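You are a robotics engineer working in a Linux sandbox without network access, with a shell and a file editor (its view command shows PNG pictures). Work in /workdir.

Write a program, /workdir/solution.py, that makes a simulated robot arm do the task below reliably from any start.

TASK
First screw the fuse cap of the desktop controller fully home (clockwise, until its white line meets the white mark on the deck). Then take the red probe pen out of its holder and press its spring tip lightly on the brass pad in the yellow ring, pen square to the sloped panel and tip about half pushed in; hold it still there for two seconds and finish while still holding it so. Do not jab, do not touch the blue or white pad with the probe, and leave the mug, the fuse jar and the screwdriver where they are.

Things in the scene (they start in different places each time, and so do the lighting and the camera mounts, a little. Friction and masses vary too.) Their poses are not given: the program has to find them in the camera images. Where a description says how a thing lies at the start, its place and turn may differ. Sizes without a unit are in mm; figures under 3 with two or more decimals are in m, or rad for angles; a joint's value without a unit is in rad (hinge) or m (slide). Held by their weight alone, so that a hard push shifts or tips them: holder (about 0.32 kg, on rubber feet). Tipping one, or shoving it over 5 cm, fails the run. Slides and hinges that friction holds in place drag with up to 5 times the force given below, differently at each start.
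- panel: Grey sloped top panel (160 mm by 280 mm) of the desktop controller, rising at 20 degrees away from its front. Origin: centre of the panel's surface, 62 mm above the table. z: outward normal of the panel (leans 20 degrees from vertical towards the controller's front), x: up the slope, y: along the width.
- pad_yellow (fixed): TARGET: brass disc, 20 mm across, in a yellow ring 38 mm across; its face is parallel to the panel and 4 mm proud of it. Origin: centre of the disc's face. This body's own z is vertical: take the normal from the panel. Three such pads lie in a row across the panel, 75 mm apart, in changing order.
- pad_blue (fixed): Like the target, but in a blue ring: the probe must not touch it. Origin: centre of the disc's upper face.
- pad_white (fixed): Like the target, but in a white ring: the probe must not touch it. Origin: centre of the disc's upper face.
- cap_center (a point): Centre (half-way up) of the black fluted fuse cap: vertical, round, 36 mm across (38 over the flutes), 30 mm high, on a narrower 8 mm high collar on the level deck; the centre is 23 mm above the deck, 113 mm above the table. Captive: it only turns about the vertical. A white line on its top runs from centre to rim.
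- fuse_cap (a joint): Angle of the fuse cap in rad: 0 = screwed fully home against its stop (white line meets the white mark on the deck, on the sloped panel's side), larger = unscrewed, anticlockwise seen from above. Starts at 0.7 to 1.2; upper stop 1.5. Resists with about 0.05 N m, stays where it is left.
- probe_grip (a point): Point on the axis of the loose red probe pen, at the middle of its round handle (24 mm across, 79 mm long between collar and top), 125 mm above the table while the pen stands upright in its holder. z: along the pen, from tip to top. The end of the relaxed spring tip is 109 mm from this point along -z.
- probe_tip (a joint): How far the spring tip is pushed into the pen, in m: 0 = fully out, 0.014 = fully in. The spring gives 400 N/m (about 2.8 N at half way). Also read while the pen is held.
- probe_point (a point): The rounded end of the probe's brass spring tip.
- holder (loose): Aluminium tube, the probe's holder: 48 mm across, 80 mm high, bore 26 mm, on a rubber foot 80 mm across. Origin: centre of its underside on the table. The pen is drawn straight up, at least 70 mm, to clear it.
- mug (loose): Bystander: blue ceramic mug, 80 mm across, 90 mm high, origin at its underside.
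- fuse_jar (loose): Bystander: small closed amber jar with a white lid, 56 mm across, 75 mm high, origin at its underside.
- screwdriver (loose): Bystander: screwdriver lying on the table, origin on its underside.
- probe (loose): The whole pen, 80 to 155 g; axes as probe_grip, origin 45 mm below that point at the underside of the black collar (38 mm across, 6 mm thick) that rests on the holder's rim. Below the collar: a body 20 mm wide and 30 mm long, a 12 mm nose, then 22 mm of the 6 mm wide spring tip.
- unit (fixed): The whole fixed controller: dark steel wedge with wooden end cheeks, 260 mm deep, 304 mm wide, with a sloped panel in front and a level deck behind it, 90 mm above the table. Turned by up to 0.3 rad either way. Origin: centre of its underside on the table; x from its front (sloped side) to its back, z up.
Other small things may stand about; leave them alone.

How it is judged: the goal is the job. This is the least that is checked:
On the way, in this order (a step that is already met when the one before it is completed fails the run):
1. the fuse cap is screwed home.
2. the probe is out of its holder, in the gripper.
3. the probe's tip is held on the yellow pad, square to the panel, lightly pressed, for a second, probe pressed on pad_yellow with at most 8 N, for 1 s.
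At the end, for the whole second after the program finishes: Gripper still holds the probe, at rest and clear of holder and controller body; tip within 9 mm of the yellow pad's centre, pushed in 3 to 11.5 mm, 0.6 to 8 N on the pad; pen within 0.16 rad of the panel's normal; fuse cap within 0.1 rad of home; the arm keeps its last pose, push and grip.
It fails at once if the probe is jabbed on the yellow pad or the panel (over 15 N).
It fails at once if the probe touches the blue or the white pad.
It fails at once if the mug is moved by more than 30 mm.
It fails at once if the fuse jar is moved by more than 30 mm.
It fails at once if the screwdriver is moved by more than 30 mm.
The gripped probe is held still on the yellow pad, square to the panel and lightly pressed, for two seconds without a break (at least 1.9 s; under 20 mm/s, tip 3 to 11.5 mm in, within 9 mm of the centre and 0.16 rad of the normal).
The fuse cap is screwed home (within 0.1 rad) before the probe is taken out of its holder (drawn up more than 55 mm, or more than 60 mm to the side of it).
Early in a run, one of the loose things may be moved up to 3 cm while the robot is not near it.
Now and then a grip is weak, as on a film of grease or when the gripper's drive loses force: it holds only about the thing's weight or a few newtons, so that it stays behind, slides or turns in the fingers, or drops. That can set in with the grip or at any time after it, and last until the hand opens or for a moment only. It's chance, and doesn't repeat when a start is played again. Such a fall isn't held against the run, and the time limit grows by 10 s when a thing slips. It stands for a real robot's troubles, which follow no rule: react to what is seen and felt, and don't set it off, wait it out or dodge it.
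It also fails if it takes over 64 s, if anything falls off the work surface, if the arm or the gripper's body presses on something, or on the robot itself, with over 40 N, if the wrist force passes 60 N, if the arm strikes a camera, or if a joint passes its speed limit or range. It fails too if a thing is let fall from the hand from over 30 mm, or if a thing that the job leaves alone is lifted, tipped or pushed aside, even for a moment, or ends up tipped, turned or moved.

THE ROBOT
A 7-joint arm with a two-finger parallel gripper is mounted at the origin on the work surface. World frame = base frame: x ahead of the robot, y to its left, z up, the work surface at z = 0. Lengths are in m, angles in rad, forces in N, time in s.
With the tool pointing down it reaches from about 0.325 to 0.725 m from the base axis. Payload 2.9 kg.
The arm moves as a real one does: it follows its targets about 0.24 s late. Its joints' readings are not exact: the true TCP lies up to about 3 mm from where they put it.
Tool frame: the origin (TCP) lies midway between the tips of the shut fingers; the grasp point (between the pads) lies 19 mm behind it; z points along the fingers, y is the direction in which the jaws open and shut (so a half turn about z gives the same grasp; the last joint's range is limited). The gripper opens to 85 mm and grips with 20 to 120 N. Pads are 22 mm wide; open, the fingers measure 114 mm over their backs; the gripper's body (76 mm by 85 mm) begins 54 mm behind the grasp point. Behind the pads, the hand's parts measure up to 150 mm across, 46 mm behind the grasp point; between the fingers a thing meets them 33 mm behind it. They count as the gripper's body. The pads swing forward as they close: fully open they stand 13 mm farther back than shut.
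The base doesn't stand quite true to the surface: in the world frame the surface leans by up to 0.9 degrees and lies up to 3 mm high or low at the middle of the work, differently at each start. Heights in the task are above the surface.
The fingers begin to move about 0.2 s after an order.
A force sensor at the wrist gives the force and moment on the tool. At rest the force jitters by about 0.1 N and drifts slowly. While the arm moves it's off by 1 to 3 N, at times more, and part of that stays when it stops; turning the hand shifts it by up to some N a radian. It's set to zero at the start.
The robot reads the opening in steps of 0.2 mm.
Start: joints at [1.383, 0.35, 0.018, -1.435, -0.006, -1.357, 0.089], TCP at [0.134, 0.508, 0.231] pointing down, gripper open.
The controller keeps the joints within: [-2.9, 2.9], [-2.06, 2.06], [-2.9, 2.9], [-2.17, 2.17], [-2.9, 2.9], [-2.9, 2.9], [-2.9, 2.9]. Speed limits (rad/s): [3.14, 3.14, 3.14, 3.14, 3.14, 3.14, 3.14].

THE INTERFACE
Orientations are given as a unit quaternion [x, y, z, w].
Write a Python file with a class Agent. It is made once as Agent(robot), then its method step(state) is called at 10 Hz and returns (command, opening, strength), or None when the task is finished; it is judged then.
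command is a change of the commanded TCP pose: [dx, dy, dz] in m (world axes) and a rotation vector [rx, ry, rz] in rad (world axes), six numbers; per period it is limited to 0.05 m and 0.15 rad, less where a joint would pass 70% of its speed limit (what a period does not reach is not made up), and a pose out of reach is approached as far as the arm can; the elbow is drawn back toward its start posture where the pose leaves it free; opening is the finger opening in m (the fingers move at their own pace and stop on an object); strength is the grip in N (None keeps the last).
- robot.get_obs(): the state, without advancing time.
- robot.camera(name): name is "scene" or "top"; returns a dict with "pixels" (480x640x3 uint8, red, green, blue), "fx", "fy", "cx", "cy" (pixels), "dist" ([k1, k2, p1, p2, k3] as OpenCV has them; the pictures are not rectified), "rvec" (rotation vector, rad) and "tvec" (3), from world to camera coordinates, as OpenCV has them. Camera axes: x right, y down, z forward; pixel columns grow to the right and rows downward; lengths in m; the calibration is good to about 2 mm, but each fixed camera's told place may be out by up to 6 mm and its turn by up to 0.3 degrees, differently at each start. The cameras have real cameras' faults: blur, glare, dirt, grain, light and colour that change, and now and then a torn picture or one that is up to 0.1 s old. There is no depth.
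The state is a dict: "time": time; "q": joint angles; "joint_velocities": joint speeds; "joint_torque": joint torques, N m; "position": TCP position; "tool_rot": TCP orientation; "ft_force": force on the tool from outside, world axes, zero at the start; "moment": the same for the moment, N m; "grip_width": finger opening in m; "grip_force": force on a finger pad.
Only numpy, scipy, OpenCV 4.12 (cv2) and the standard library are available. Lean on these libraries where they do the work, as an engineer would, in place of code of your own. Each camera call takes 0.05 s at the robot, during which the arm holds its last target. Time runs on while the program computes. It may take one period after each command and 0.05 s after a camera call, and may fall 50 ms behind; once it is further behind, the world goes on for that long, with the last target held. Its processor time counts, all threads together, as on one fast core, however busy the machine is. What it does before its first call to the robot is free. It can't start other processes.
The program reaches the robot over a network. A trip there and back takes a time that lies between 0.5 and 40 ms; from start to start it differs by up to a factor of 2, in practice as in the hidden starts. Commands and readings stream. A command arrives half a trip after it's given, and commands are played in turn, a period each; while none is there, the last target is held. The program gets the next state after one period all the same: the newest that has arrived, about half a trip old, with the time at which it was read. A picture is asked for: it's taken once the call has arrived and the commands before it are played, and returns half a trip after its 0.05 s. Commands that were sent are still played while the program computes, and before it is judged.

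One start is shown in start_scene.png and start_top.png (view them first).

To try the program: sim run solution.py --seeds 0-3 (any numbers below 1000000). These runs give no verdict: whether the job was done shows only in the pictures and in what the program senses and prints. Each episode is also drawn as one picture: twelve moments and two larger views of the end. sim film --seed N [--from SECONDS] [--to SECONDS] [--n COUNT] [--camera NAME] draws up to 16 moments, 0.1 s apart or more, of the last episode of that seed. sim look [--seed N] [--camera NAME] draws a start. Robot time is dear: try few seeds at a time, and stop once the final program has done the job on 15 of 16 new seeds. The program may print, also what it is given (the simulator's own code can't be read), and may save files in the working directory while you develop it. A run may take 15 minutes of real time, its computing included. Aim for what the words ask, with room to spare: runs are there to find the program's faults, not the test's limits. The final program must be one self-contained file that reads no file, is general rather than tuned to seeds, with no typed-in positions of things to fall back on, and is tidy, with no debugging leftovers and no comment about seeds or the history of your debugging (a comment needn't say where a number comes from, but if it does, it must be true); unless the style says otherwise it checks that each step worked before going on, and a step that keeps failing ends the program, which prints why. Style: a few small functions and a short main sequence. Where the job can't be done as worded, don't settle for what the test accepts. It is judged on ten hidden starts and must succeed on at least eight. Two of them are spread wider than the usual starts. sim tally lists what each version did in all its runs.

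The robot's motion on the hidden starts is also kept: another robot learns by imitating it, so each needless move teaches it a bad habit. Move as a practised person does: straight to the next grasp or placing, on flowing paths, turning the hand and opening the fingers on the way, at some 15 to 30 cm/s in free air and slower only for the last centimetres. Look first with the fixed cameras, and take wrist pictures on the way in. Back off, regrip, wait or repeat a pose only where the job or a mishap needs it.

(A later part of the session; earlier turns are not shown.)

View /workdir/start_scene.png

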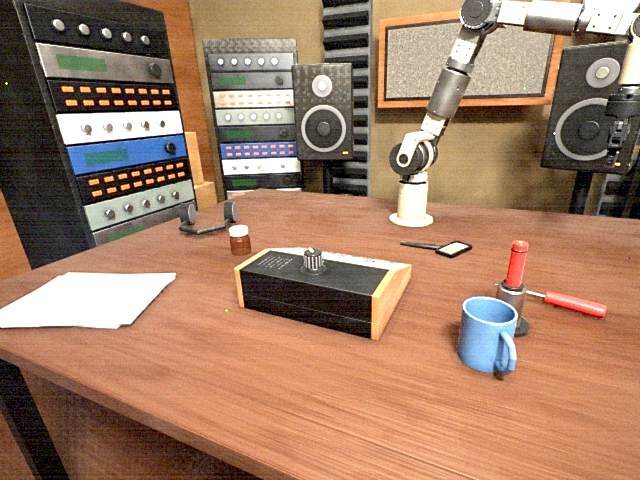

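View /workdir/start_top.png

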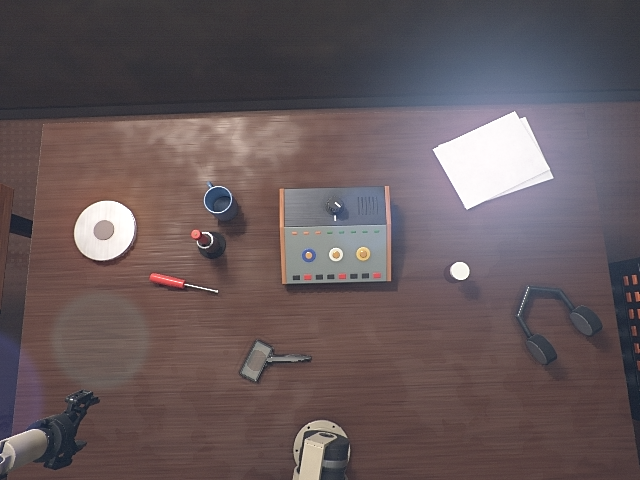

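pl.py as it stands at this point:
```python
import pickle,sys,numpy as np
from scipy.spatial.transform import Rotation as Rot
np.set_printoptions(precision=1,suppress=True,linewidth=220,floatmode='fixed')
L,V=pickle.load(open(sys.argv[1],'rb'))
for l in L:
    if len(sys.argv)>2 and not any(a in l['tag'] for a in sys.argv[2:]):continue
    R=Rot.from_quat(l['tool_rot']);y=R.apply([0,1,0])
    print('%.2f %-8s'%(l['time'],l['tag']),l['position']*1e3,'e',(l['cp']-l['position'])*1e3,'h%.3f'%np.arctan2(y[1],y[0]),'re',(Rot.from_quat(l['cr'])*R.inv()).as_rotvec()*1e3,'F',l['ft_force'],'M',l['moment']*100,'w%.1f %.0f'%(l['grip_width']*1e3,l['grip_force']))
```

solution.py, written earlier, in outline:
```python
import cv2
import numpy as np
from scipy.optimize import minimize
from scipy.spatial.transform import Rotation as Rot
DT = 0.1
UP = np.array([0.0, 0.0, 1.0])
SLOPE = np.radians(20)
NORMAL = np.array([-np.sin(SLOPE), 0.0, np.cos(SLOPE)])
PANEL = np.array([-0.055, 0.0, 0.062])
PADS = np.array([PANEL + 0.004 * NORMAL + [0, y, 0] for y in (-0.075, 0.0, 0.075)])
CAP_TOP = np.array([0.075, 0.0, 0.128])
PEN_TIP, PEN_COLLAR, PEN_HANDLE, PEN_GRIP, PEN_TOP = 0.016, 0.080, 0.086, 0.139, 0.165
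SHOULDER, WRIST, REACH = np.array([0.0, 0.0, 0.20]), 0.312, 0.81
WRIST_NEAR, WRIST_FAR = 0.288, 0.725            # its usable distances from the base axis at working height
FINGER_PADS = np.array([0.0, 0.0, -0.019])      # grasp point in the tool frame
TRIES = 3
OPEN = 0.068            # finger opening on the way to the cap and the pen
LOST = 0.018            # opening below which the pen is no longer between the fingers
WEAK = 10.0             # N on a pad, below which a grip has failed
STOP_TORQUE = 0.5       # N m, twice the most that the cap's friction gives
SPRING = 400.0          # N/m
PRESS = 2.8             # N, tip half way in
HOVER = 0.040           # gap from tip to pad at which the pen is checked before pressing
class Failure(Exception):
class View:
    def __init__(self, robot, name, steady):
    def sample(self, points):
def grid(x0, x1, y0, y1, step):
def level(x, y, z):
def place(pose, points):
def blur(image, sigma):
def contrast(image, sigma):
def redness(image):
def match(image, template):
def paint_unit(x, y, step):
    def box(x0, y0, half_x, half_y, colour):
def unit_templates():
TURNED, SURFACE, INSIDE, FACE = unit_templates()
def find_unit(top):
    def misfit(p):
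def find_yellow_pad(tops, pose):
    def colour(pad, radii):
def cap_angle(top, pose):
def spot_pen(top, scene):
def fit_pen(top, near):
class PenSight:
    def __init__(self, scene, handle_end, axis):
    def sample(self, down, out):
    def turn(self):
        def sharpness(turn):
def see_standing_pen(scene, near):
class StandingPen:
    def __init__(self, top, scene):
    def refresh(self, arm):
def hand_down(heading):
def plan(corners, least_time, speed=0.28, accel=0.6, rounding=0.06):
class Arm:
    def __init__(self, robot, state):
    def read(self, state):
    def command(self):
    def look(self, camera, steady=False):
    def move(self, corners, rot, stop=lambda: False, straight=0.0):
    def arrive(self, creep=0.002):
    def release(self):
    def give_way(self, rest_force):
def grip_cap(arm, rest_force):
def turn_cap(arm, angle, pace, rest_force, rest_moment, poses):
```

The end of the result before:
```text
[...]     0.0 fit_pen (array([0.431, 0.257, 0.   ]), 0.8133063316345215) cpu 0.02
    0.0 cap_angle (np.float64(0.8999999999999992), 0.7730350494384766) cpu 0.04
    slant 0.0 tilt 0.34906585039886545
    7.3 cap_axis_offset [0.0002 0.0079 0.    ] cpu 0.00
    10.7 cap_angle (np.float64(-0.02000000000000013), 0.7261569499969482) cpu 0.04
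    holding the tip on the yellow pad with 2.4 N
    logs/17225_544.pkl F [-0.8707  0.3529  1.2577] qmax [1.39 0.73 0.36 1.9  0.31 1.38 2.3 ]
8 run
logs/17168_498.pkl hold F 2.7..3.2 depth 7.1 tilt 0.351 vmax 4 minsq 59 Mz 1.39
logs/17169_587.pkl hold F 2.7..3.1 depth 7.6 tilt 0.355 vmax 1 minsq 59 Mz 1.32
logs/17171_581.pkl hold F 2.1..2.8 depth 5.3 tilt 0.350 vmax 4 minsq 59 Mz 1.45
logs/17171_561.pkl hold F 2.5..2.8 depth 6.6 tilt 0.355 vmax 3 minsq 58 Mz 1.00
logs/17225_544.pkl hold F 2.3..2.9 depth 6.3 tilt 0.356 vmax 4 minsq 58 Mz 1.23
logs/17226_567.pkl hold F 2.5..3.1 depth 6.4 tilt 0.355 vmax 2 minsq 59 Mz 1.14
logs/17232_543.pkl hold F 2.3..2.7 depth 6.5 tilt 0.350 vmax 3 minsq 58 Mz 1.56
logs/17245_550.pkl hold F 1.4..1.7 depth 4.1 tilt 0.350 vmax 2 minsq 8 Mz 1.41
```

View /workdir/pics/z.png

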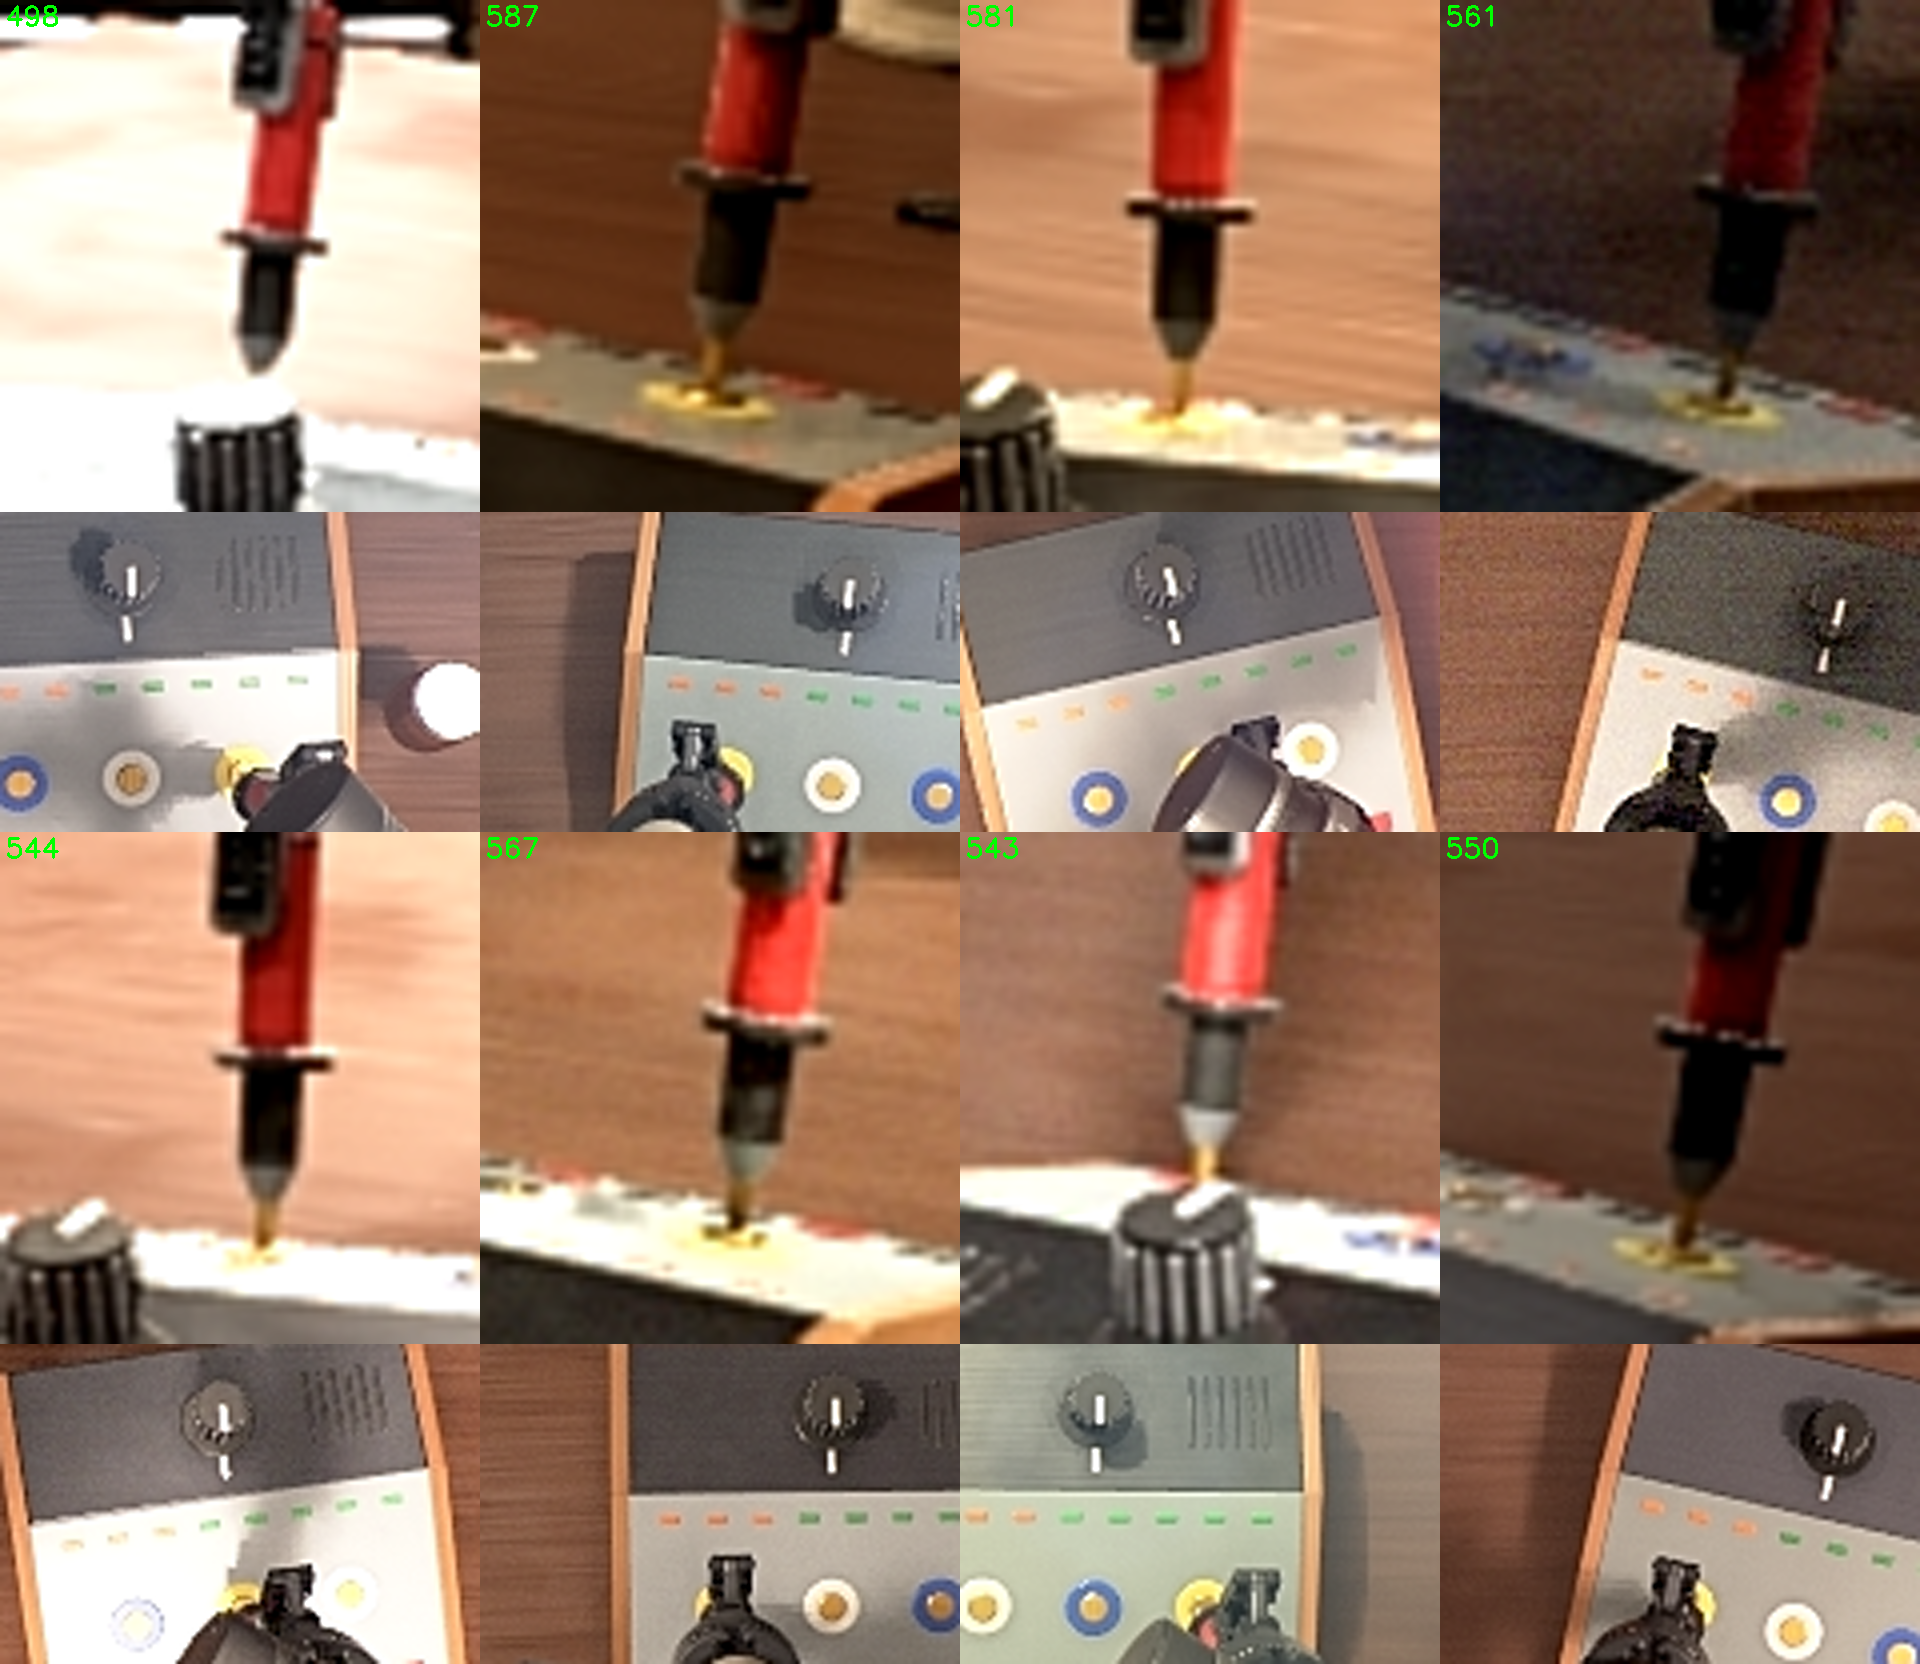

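```bash
cd /workdir; python3 pl.py logs/17245_550.pkl carry probe | cut -c1-175 | sed 's/re \[[^]]*\]//' | awk '$1<20.5 || NR%4==0'; python3 - <<'E'
from solution import *
import pickle
L,(shots,calls)=pickle.load(open('logs/17245_550.pkl','rb'))
class Rb:
    def __init__(s,c):s.c=c
    def camera(s,n):return s.c
for n,t,r,a in calls:
    if n=='sight':
        s=PenSight(View(Rb([c for m,tt,c,_ in shots if m=='scene' and tt==t][0]),'',False),*a);print(t,s.found,s.slide,s.shift,s.turn())
E
```

```text
10.67 carry_p/close_o [507.6 335.6 129.9] e [-5.6 -0.4 -9.9] h-0.229  F [0.3 0.3 0.3] M [-1.6 -0.4  0.5] w68.1 0
10.82 carry_p/close_o [507.2 335.7 127.1] e [-5.3 -0.6 -7.1] h-0.229  F [0.1 0.2 0.7] M [-1.0 -0.4 -0.2] w68.1 0
10.92 carry_p/close_o [507.0 335.8 126.3] e [-5.1 -0.6 -6.3] h-0.229  F [ 0.2 -0.0  0.6] M [-1.7 -0.6 -0.4] w68.1 0
11.02 carry_p/close_o [506.8 335.9 125.9] e [-4.9 -0.7 -5.9] h-0.229  F [0.2 0.1 0.7] M [-1.1  0.4  0.6] w54.9 0
11.12 carry_p/close_o [506.6 335.8 125.6] e [-4.7 -0.7 -5.6] h-0.230  F [0.1 0.2 0.6] M [-1.0 -0.8  0.3] w39.8 0
11.22 carry_p/close_o [505.3 335.2 125.3] e [-3.3 -0.0 -5.3] h-0.229  F [-2.0 -1.0  2.8] M [-5.9 39.0 -0.0] w24.7 4
11.32 carry_p/close_o [505.3 335.5 125.3] e [-3.4 -0.4 -5.3] h-0.229  F [-0.9  0.3  2.8] M [ 5.8 24.9  0.8] w22.7 58
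11.42 carry_p/move [505.3 335.6 125.2] e [-3.4 -0.4 -0.6] h-0.229  F [-1.4  0.5  4.2] M [ 4.0 31.3  0.0] w22.7 58
11.57 carry_p/move [505.3 335.5 125.2] e [-3.4 -0.3  9.2] h-0.229  F [-1.3  0.8  5.6] M [ 8.8 30.6  0.7] w22.7 58
11.68 carry_p/move [505.3 335.6 125.2] e [-3.4 -0.4 24.6] h-0.229  F [-1.2  0.6  3.7] M [ 4.2 27.0  0.3] w22.7 59
11.78 carry_p/move [504.8 334.7 127.0] e [-2.9  0.5 43.8] h-0.230  F [-0.8  0.5 -0.6] M [ 5.6 12.6 -0.3] w22.7 58
11.88 carry_p/move [505.0 334.6 134.2] e [-3.1  0.6 62.5] h-0.230  F [-0.7  1.0 -1.3] M [4.9 9.2 0.8] w22.7 58
11.97 carry_p/move [505.9 335.1 149.8] e [-4.1 -0.8 73.9] h-0.231  F [-1.1  1.5 -1.5] M [17.2 22.7  0.3] w22.7 58
12.07 carry_p/move [507.2 334.3 169.2] e [-6.7 -9.3 79.3] h-0.232  F [-1.1 -0.2 -0.7] M [-4.0 -2.8  0.1] w22.7 58
12.18 carry_p/move [507.2 334.8 191.9] e [ -9.8 -31.5  71.3] h-0.231  F [-0.2  0.4 -1.2] M [-0.3 -2.9 -0.2] w22.7 58
12.28 carry_p/move [507.4 333.2 216.0] e [-13.6 -56.2  49.4] h-0.229  F [1.1 1.1 0.3] M [4.6 2.0 0.0] w22.7 58
12.38 carry_p/move [505.9 324.4 237.6] e [-15.9 -74.0  25.7] h-0.227  F [0.2 0.7 1.2] M [ 6.5 -2.2  0.3] w22.7 58
12.47 carry_p/move [505.2 309.9 255.5] e [-18.9 -86.1   5.7] h-0.225  F [1.0 1.3 2.3] M [ 13.3 -11.6   0.3] w22.7 58
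12.57 carry_p/move [501.3 286.5 263.8] e [-18.7 -89.2  -4.7] h-0.225  F [-0.2 -0.1 -0.0] M [0.7 2.4 0.6] w22.7 58
12.68 carry_p/move [497.7 261.9 266.7] e [-18.8 -91.1  -9.6] h-0.225  F [ 0.6 -0.2 -0.6] M [0.4 2.1 0.7] w22.7 58
12.78 carry_p/move [493.8 237.1 266.9] e [-18.6 -92.9 -11.9] h-0.226  F [-0.2  0.7 -0.0] M [-0.2  4.0  0.0] w22.7 58
12.88 carry_p/move [489.9 211.7 265.9] e [-18.5 -94.0 -13.0] h-0.226  F [-0.4  0.2 -0.8] M [1.5 6.7 0.4] w22.7 58
12.97 carry_p/move [486.5 185.1 264.5] e [-18.7 -93.8 -13.7] h-0.226  F [ 1.3 -0.2 -0.6] M [ 0.7  9.1 -0.1] w22.7 58
13.07 carry_p/move [483.0 158.5 262.8] e [-18.6 -91.5 -13.9] h-0.227  F [0.7 0.1 0.2] M [ 1.6 12.0  0.5] w22.7 58
13.18 carry_p/move [479.5 131.8 260.9] e [-18.0 -86.4 -14.1] h-0.227  F [-0.1 -0.7  0.5] M [ 0.9 14.5  0.5] w22.7 58
13.28 carry_p/move [476.0 105.8 259.1] e [-16.5 -79.1 -15.3] h-0.227  F [ 0.3  0.5 -0.7] M [ 0.9 17.4  0.2] w22.7 58
13.38 carry_p/move [472.7  81.3 257.1] e [-14.0 -70.1 -18.3] h-0.227  F [-0.1 -0.9 -0.6] M [ 0.6 19.1 -0.1] w22.7 58
13.47 carry_p/move [469.8  59.1 254.8] e [-10.0 -58.7 -23.9] h-0.227  F [-0.5 -0.7 -0.5] M [ 0.9 21.5 -0.6] w22.7 58
13.57 carry_p/move [467.6  39.7 251.4] e [ -4.7 -41.8 -30.3] h-0.228  F [ 0.1 -0.0  0.3] M [ 0.8 24.2 -0.6] w22.7 58
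13.68 carry_p/move [466.7  23.6 246.3] e [ -1.1 -26.3 -32.8] h-0.229  F [0.5 0.1 0.5] M [ 1.5 25.8 -0.9] w22.7 58
13.78 carry_p/move [467.0  10.4 239.2] e [  0.4 -13.6 -30.7] h-0.233  F [-0.3 -0.3  0.5] M [ 2.3 26.7 -0.6] w22.7 58
13.88 carry_p/move [468.3   0.3 232.7] e [  0.0  -3.6 -26.7] h-0.242  F [-0.5  0.1 -0.1] M [ 2.8 28.4 -0.2] w22.7 58
13.97 probe_p/arrive [470.2  -3.7 226.8] e [ -1.9   0.4 -20.8] h-0.244  F [-0.0  0.2 -0.8] M [ 4.2 27.5  0.8] w22.7 58
14.07 probe_p/arrive [471.6  -2.7 220.4] e [ -3.3  -0.6 -14.4] h-0.237  F [0.3 0.2 0.1] M [ 2.5 28.3  0.4] w22.7 58
14.18 probe_p/arrive [472.4  -0.4 216.1] e [ -4.1  -2.9 -10.1] h-0.229  F [0.1 0.9 0.0] M [ 4.4 29.3 -0.0] w22.7 58
14.28 probe_p/arrive [472.8   1.5 213.9] e [-4.5 -4.9 -7.9] h-0.224  F [0.0 1.5 0.3] M [14.3 29.7  3.5] w22.7 58
14.38 probe_p/arrive [472.8  -0.1 212.7] e [-4.6 -3.3 -6.7] h-0.226  F [ 0.0 -0.0 -0.1] M [ 3.7 28.1  0.1] w22.7 58
14.47 probe_p/press [472.9  -1.0 212.1] e [ -3.1  -3.3 -12.9] h-0.227  F [ 0.2  0.2 -0.1] M [ 4.7 28.1  0.4] w22.7 58
14.62 probe_p/press [473.1  -2.0 211.6] e [ -1.7  -3.1 -19.3] h-0.229  F [0.2 0.2 0.6] M [ 5.1 27.9 -0.5] w22.7 58
14.72 probe_p/press [473.7  -2.7 209.4] e [ -0.7  -3.1 -23.9] h-0.230  F [-0.3  0.4  0.1] M [ 5.8 27.5  0.6] w22.7 58
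14.82 probe_p/press [474.7  -3.6 205.0] e [ -0.0  -2.8 -26.3] h-0.229  F [-0.0  0.4  0.1] M [ 5.3 27.9 -0.2] w22.7 58
14.93 probe_p/press [476.0  -4.6 199.4] e [  0.3  -2.4 -27.5] h-0.228  F [ 0.2 -0.1 -0.0] M [ 5.4 28.2  0.4] w22.7 58
15.03 probe_p/press [477.6  -5.5 193.2] e [ -0.8  -1.7 -24.4] h-0.227  F [-0.4 -0.0  0.1] M [ 0.1 26.2 -1.3] w22.7 58
15.12 probe_p/press [479.0  -5.7 186.5] e [ -2.0  -1.7 -19.7] h-0.228  F [ 0.7 -0.2 -0.2] M [ 5.6 28.1  1.0] w22.7 58
15.22 probe_p/press [480.1  -5.9 180.9] e [ -3.3  -1.6 -14.7] h-0.228  F [ 0.2 -0.1 -0.4] M [ 5.1 28.0 -0.3] w22.7 58
15.32 probe_p/press [480.9  -6.1 176.9] e [ -4.3  -1.4 -10.8] h-0.229  F [ 0.0  0.1 -0.2] M [ 5.7 27.9  0.1] w22.7 58
15.43 probe_p/press [481.3  -6.3 174.4] e [-4.8 -1.4 -8.8] h-0.229  F [ 0.1  0.2 -0.4] M [ 5.7 27.8  0.3] w22.7 58
15.53 probe_p/press [481.3  -6.4 173.0] e [-4.8 -1.4 -8.0] h-0.229  F [ 0.3 -0.2  0.0] M [ 4.6 28.0  0.6] w22.7 58
15.62 probe_p/press [481.3  -6.6 172.1] e [-4.7 -1.4 -7.9] h-0.230  F [0.1 0.3 0.1] M [ 5.0 28.2  0.3] w22.7 58
15.72 probe_p/press [481.2  -6.8 171.4] e [-4.4 -1.3 -8.3] h-0.230  F [-0.1  0.1  0.0] M [ 5.1 27.7  0.5] w22.7 58
15.82 probe_p/press [481.2  -6.9 170.7] e [-4.1 -1.2 -8.6] h-0.230  F [ 0.1 -0.0  0.2] M [ 4.5 27.5 -0.2] w22.7 58
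15.93 probe_p/press [481.3  -7.2 169.8] e [-3.9 -1.1 -8.6] h-0.230  F [-0.2 -0.0  0.2] M [ 5.0 27.9 -0.2] w22.7 58
16.02 probe_p/press [481.5  -7.4 168.9] e [-3.7 -1.0 -8.5] h-0.230  F [-0.4  0.2  0.2] M [ 4.4 27.9 -0.7] w22.7 58
16.12 probe_p/press [481.7  -7.6 167.9] e [-3.5 -0.9 -8.9] h-0.231  F [-0.2  0.1 -0.1] M [ 5.7 27.7 -0.1] w22.7 58
16.23 probe_p/press [482.0  -7.8 167.0] e [-3.3 -0.8 -9.2] h-0.231  F [0.3 0.1 0.1] M [ 5.1 27.7  0.4] w22.7 58
16.32 probe_p/press [482.3  -8.0 166.0] e [-3.3 -0.6 -9.1] h-0.231  F [-0.4 -0.2  0.0] M [ 4.9 28.0  0.3] w22.7 58
16.43 probe_p/press [482.7  -7.9 164.9] e [-3.6 -0.8 -8.5] h-0.231  F [-0.4  0.1  0.5] M [ 4.6 29.0 -0.8] w22.7 58
16.52 probe_p/press [483.1  -7.9 163.9] e [-3.8 -0.8 -7.9] h-0.230  F [-0.6 -0.2  0.8] M [ 1.4 30.2 -1.5] w22.7 58
16.62 probe_p/press [483.4  -7.9 163.0] e [-4.0 -0.8 -7.3] h-0.230  F [-0.6 -0.2  1.2] M [ 1.2 32.1 -2.1] w22.7 58
16.73 probe_p/press [483.6  -7.9 162.4] e [-4.1 -0.8 -7.0] h-0.230  F [-0.5  0.2  1.3] M [-0.2 32.8 -2.3] w22.7 58
16.82 probe_p/press [483.8  -7.9 161.8] e [-4.3 -0.8 -6.7] h-0.230  F [-0.6 -0.0  1.5] M [-0.8 33.4 -2.7] w22.7 58
16.93 probe_p/press [484.0  -7.9 161.4] e [-4.4 -0.8 -6.3] h-0.230  F [-0.7 -0.1  1.9] M [-1.8 34.0 -3.2] w22.7 58
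17.02 probe_p/press [484.1  -8.0 161.1] e [-4.5 -0.8 -6.1] h-0.230  F [-0.6 -0.1  1.9] M [-2.3 34.3 -3.1] w22.7 58
17.12 probe_p/press [484.2  -8.0 160.9] e [-4.5 -0.8 -6.0] h-0.230  F [-0.8 -0.2  2.0] M [-3.2 33.7 -2.7] w22.7 58
17.23 probe_p/press [484.2  -8.0 160.7] e [-4.5 -0.8 -6.0] h-0.230  F [-0.7 -0.1  2.0] M [-4.0 34.3 -2.9] w22.7 58
17.32 probe_p/press [484.3  -8.0 160.6] e [-4.5 -0.8 -6.0] h-0.230  F [-0.8 -0.1  2.1] M [-3.5 34.2 -3.2] w22.7 58
17.43 probe_p/press [484.3  -8.0 160.4] e [-4.5 -0.8 -6.0] h-0.230  F [-0.8 -0.0  2.0] M [-3.0 34.1 -2.7] w22.7 58
17.52 probe_p/press [484.4  -8.0 160.3] e [-4.5 -0.8 -6.0] h-0.230  F [-0.8 -0.1  2.1] M [-4.4 33.7 -2.8] w22.7 58
17.62 probe_p/press [484.4  -8.0 160.1] e [-4.5 -0.8 -5.9] h-0.230  F [-0.9 -0.1  2.2] M [-4.7 33.6 -3.4] w22.7 58
17.73 probe_p/press [484.5  -8.0 160.0] e [-4.6 -0.8 -5.7] h-0.230  F [-1.0 -0.1  2.2] M [-4.2 33.8 -4.0] w22.7 58
17.82 probe_p/press [484.5  -8.0 159.9] e [-4.6 -0.8 -5.6] h-0.230  F [-1.0 -0.1  2.1] M [-4.2 33.3 -3.6] w22.7 58
17.93 probe_p/press [484.5  -8.0 159.8] e [-4.6 -0.8 -5.5] h-0.230  F [-1.0 -0.1  2.3] M [-4.8 32.8 -3.6] w22.7 58
18.02 probe_p/press [484.6  -8.0 159.8] e [-4.7 -0.8 -5.5] h-0.230  F [-0.9 -0.2  2.4] M [-5.5 32.5 -4.1] w22.7 58
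18.12 probe_p/press [484.6  -8.0 159.8] e [-4.7 -0.8 -5.5] h-0.230  F [-1.0 -0.1  2.4] M [-5.6 31.8 -3.9] w22.7 58
18.23 probe_p/press [484.6  -8.0 159.7] e [-4.7 -0.8 -5.5] h-0.230  F [-1.0 -0.2  2.4] M [-5.3 31.2 -4.1] w22.7 58
18.32 probe_p/press [484.6  -8.0 159.7] e [-4.7 -0.8 -5.5] h-0.230  F [-0.9 -0.1  2.4] M [-6.7 31.0 -4.0] w22.7 58
18.43 probe_p/press [484.6  -8.0 159.7] e [-4.7 -0.8 -5.5] h-0.230  F [-0.9 -0.2  2.4] M [-6.3 29.0 -4.6] w22.7 58
18.52 probe_p/press [484.6  -8.0 159.7] e [-4.7 -0.8 -5.4] h-0.230  F [-0.9 -0.3  2.4] M [-7.5 28.7 -4.9] w22.7 58
18.62 probe_p/press [484.6  -8.0 159.7] e [-4.7 -0.8 -5.4] h-0.230  F [-0.8 -0.2  2.4] M [-6.4 27.9 -3.9] w22.7 58
18.73 probe_p/press [484.6  -7.8 159.6] e [-4.7 -1.0 -5.4] h-0.230  F [-0.7  0.1  2.1] M [ 4.3 25.9  0.3] w23.4 18
18.82 probe_p/press [484.6  -7.7 159.6] e [-4.2 -1.2 -6.8] h-0.230  F [-0.3  0.1  1.1] M [ 3.9 22.8 -0.2] w23.8 8
18.93 probe_p/press [484.6  -7.7 159.6] e [-3.9 -1.3 -7.7] h-0.230  F [-0.3  0.2  1.1] M [ 4.2 25.5 -0.5] w23.8 8
19.02 probe_p/press [484.8  -7.9 159.3] e [-3.8 -1.2 -8.2] h-0.230  F [-0.5  0.1  0.9] M [ 6.3 30.5  0.2] w23.8 8
19.12 probe_p/press [485.0  -8.1 158.5] e [-3.8 -1.0 -7.9] h-0.230  F [-0.2  0.1  1.2] M [ 3.6 22.4 -0.1] w23.8 8
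19.23 probe_p/press [485.2  -8.2 157.7] e [-3.9 -0.9 -7.5] h-0.231  F [-0.2  0.1  1.3] M [ 4.4 22.9  0.1] w23.8 8
19.32 probe_p/press [485.5  -8.3 156.9] e [-3.9 -0.9 -7.4] h-0.230  F [-0.4  0.1  1.2] M [ 4.2 24.8  0.1] w23.8 8
19.43 probe_p/press [485.7  -8.4 156.4] e [-4.0 -0.8 -7.3] h-0.230  F [-0.3  0.1  1.3] M [ 4.4 26.3 -0.2] w23.8 8
19.52 probe_p/press [485.9  -8.5 155.8] e [-4.0 -0.8 -7.2] h-0.230  F [-0.5  0.1  1.2] M [ 4.5 26.8 -0.5] w23.8 8
19.62 probe_p/press [486.1  -8.4 155.3] e [-4.0 -0.9 -7.4] h-0.230  F [-0.1  0.1  1.2] M [ 4.6 24.2 -0.4] w23.8 8
19.73 probe_p/press [486.3  -8.4 154.7] e [-4.0 -1.0 -7.3] h-0.230  F [-0.2  0.1  1.3] M [ 4.4 25.2  0.2] w23.8 8
19.82 probe_p/press [486.5  -8.5 154.2] e [-4.1 -0.9 -7.2] h-0.230  F [-0.2  0.0  1.4] M [ 4.1 23.5 -0.5] w23.8 8
19.93 probe_p/press [486.7  -8.5 153.6] e [-4.1 -0.9 -7.1] h-0.230  F [-0.5 -0.0  1.3] M [ 4.2 24.0 -0.6] w23.8 8
20.02 probe_p/press [486.9  -8.6 153.1] e [-4.0 -0.9 -7.2] h-0.230  F [-0.4  0.1  1.2] M [ 4.1 23.9 -0.7] w23.8 8
20.12 probe_p/press [487.1  -8.6 152.6] e [-4.0 -0.9 -7.2] h-0.230  F [-0.3  0.2  1.3] M [ 4.7 25.3 -0.0] w22.7 59
20.23 probe_p/press [487.3  -8.6 152.1] e [-4.1 -0.9 -7.0] h-0.230  F [-0.3  0.3  1.6] M [ 4.7 25.3  0.0] w22.7 59
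20.32 probe_p/press [487.4  -8.7 151.6] e [-4.3 -0.9 -6.5] h-0.230  F [-0.5  0.3  1.9] M [ 4.8 26.6  0.6] w22.7 59
20.43 probe_p/press [487.6  -8.7 151.2] e [-4.5 -0.9 -6.1] h-0.230  F [-0.5  0.3  2.1] M [ 5.7 27.4  0.4] w22.7 59
20.73 probe_p/press [487.7  -8.7 150.8] e [-4.7 -0.8 -5.4] h-0.230  F [-0.7  0.2  2.3] M [ 5.7 27.2  0.3] w22.7 59
21.12 probe_p/press [487.8  -8.7 150.7] e [-4.7 -0.8 -5.4] h-0.230  F [-0.6  0.1  2.3] M [ 4.6 25.4  0.2] w22.7 59
21.52 probe_p/press [487.7  -8.7 150.7] e [-4.7 -0.8 -5.4] h-0.230  F [-0.7  0.2  2.3] M [ 3.2 23.0  0.2] w22.7 59
21.93 probe_p/press [487.8  -8.7 150.7] e [-4.7 -0.8 -5.4] h-0.230  F [-0.4  0.1  2.4] M [ 1.8 19.8  0.0] w22.7 59
22.32 probe_p/press [487.8  -8.7 150.7] e [-4.7 -0.9 -5.3] h-0.230  F [-0.4  0.0  2.5] M [ 0.1 17.8 -1.1] w22.7 59
22.73 probe_p/press [487.7  -8.7 150.6] e [-4.7 -0.9 -5.3] h-0.230  F [-0.4 -0.0  2.6] M [ 0.3 17.7 -0.5] w22.7 59
0.0 True 0.002000000000000033 3.469446951953614e-17 0.020000000000000462
7.3083 True 0.0010000000000000321 0.0010000000000000356 -0.41999999999999993
11.4167 True 3.122502256758253e-17 3.469446951953614e-17 -0.33999999999999986
14.475 True -0.0019999999999999706 0.0030000000000000374 4.440892098500626e-16
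23.025 True -0.010999999999999979 0.0030000000000000374 4.440892098500626e-16
23.025 True -0.010999999999999979 0.0030000000000000374 4.440892098500626e-16
```

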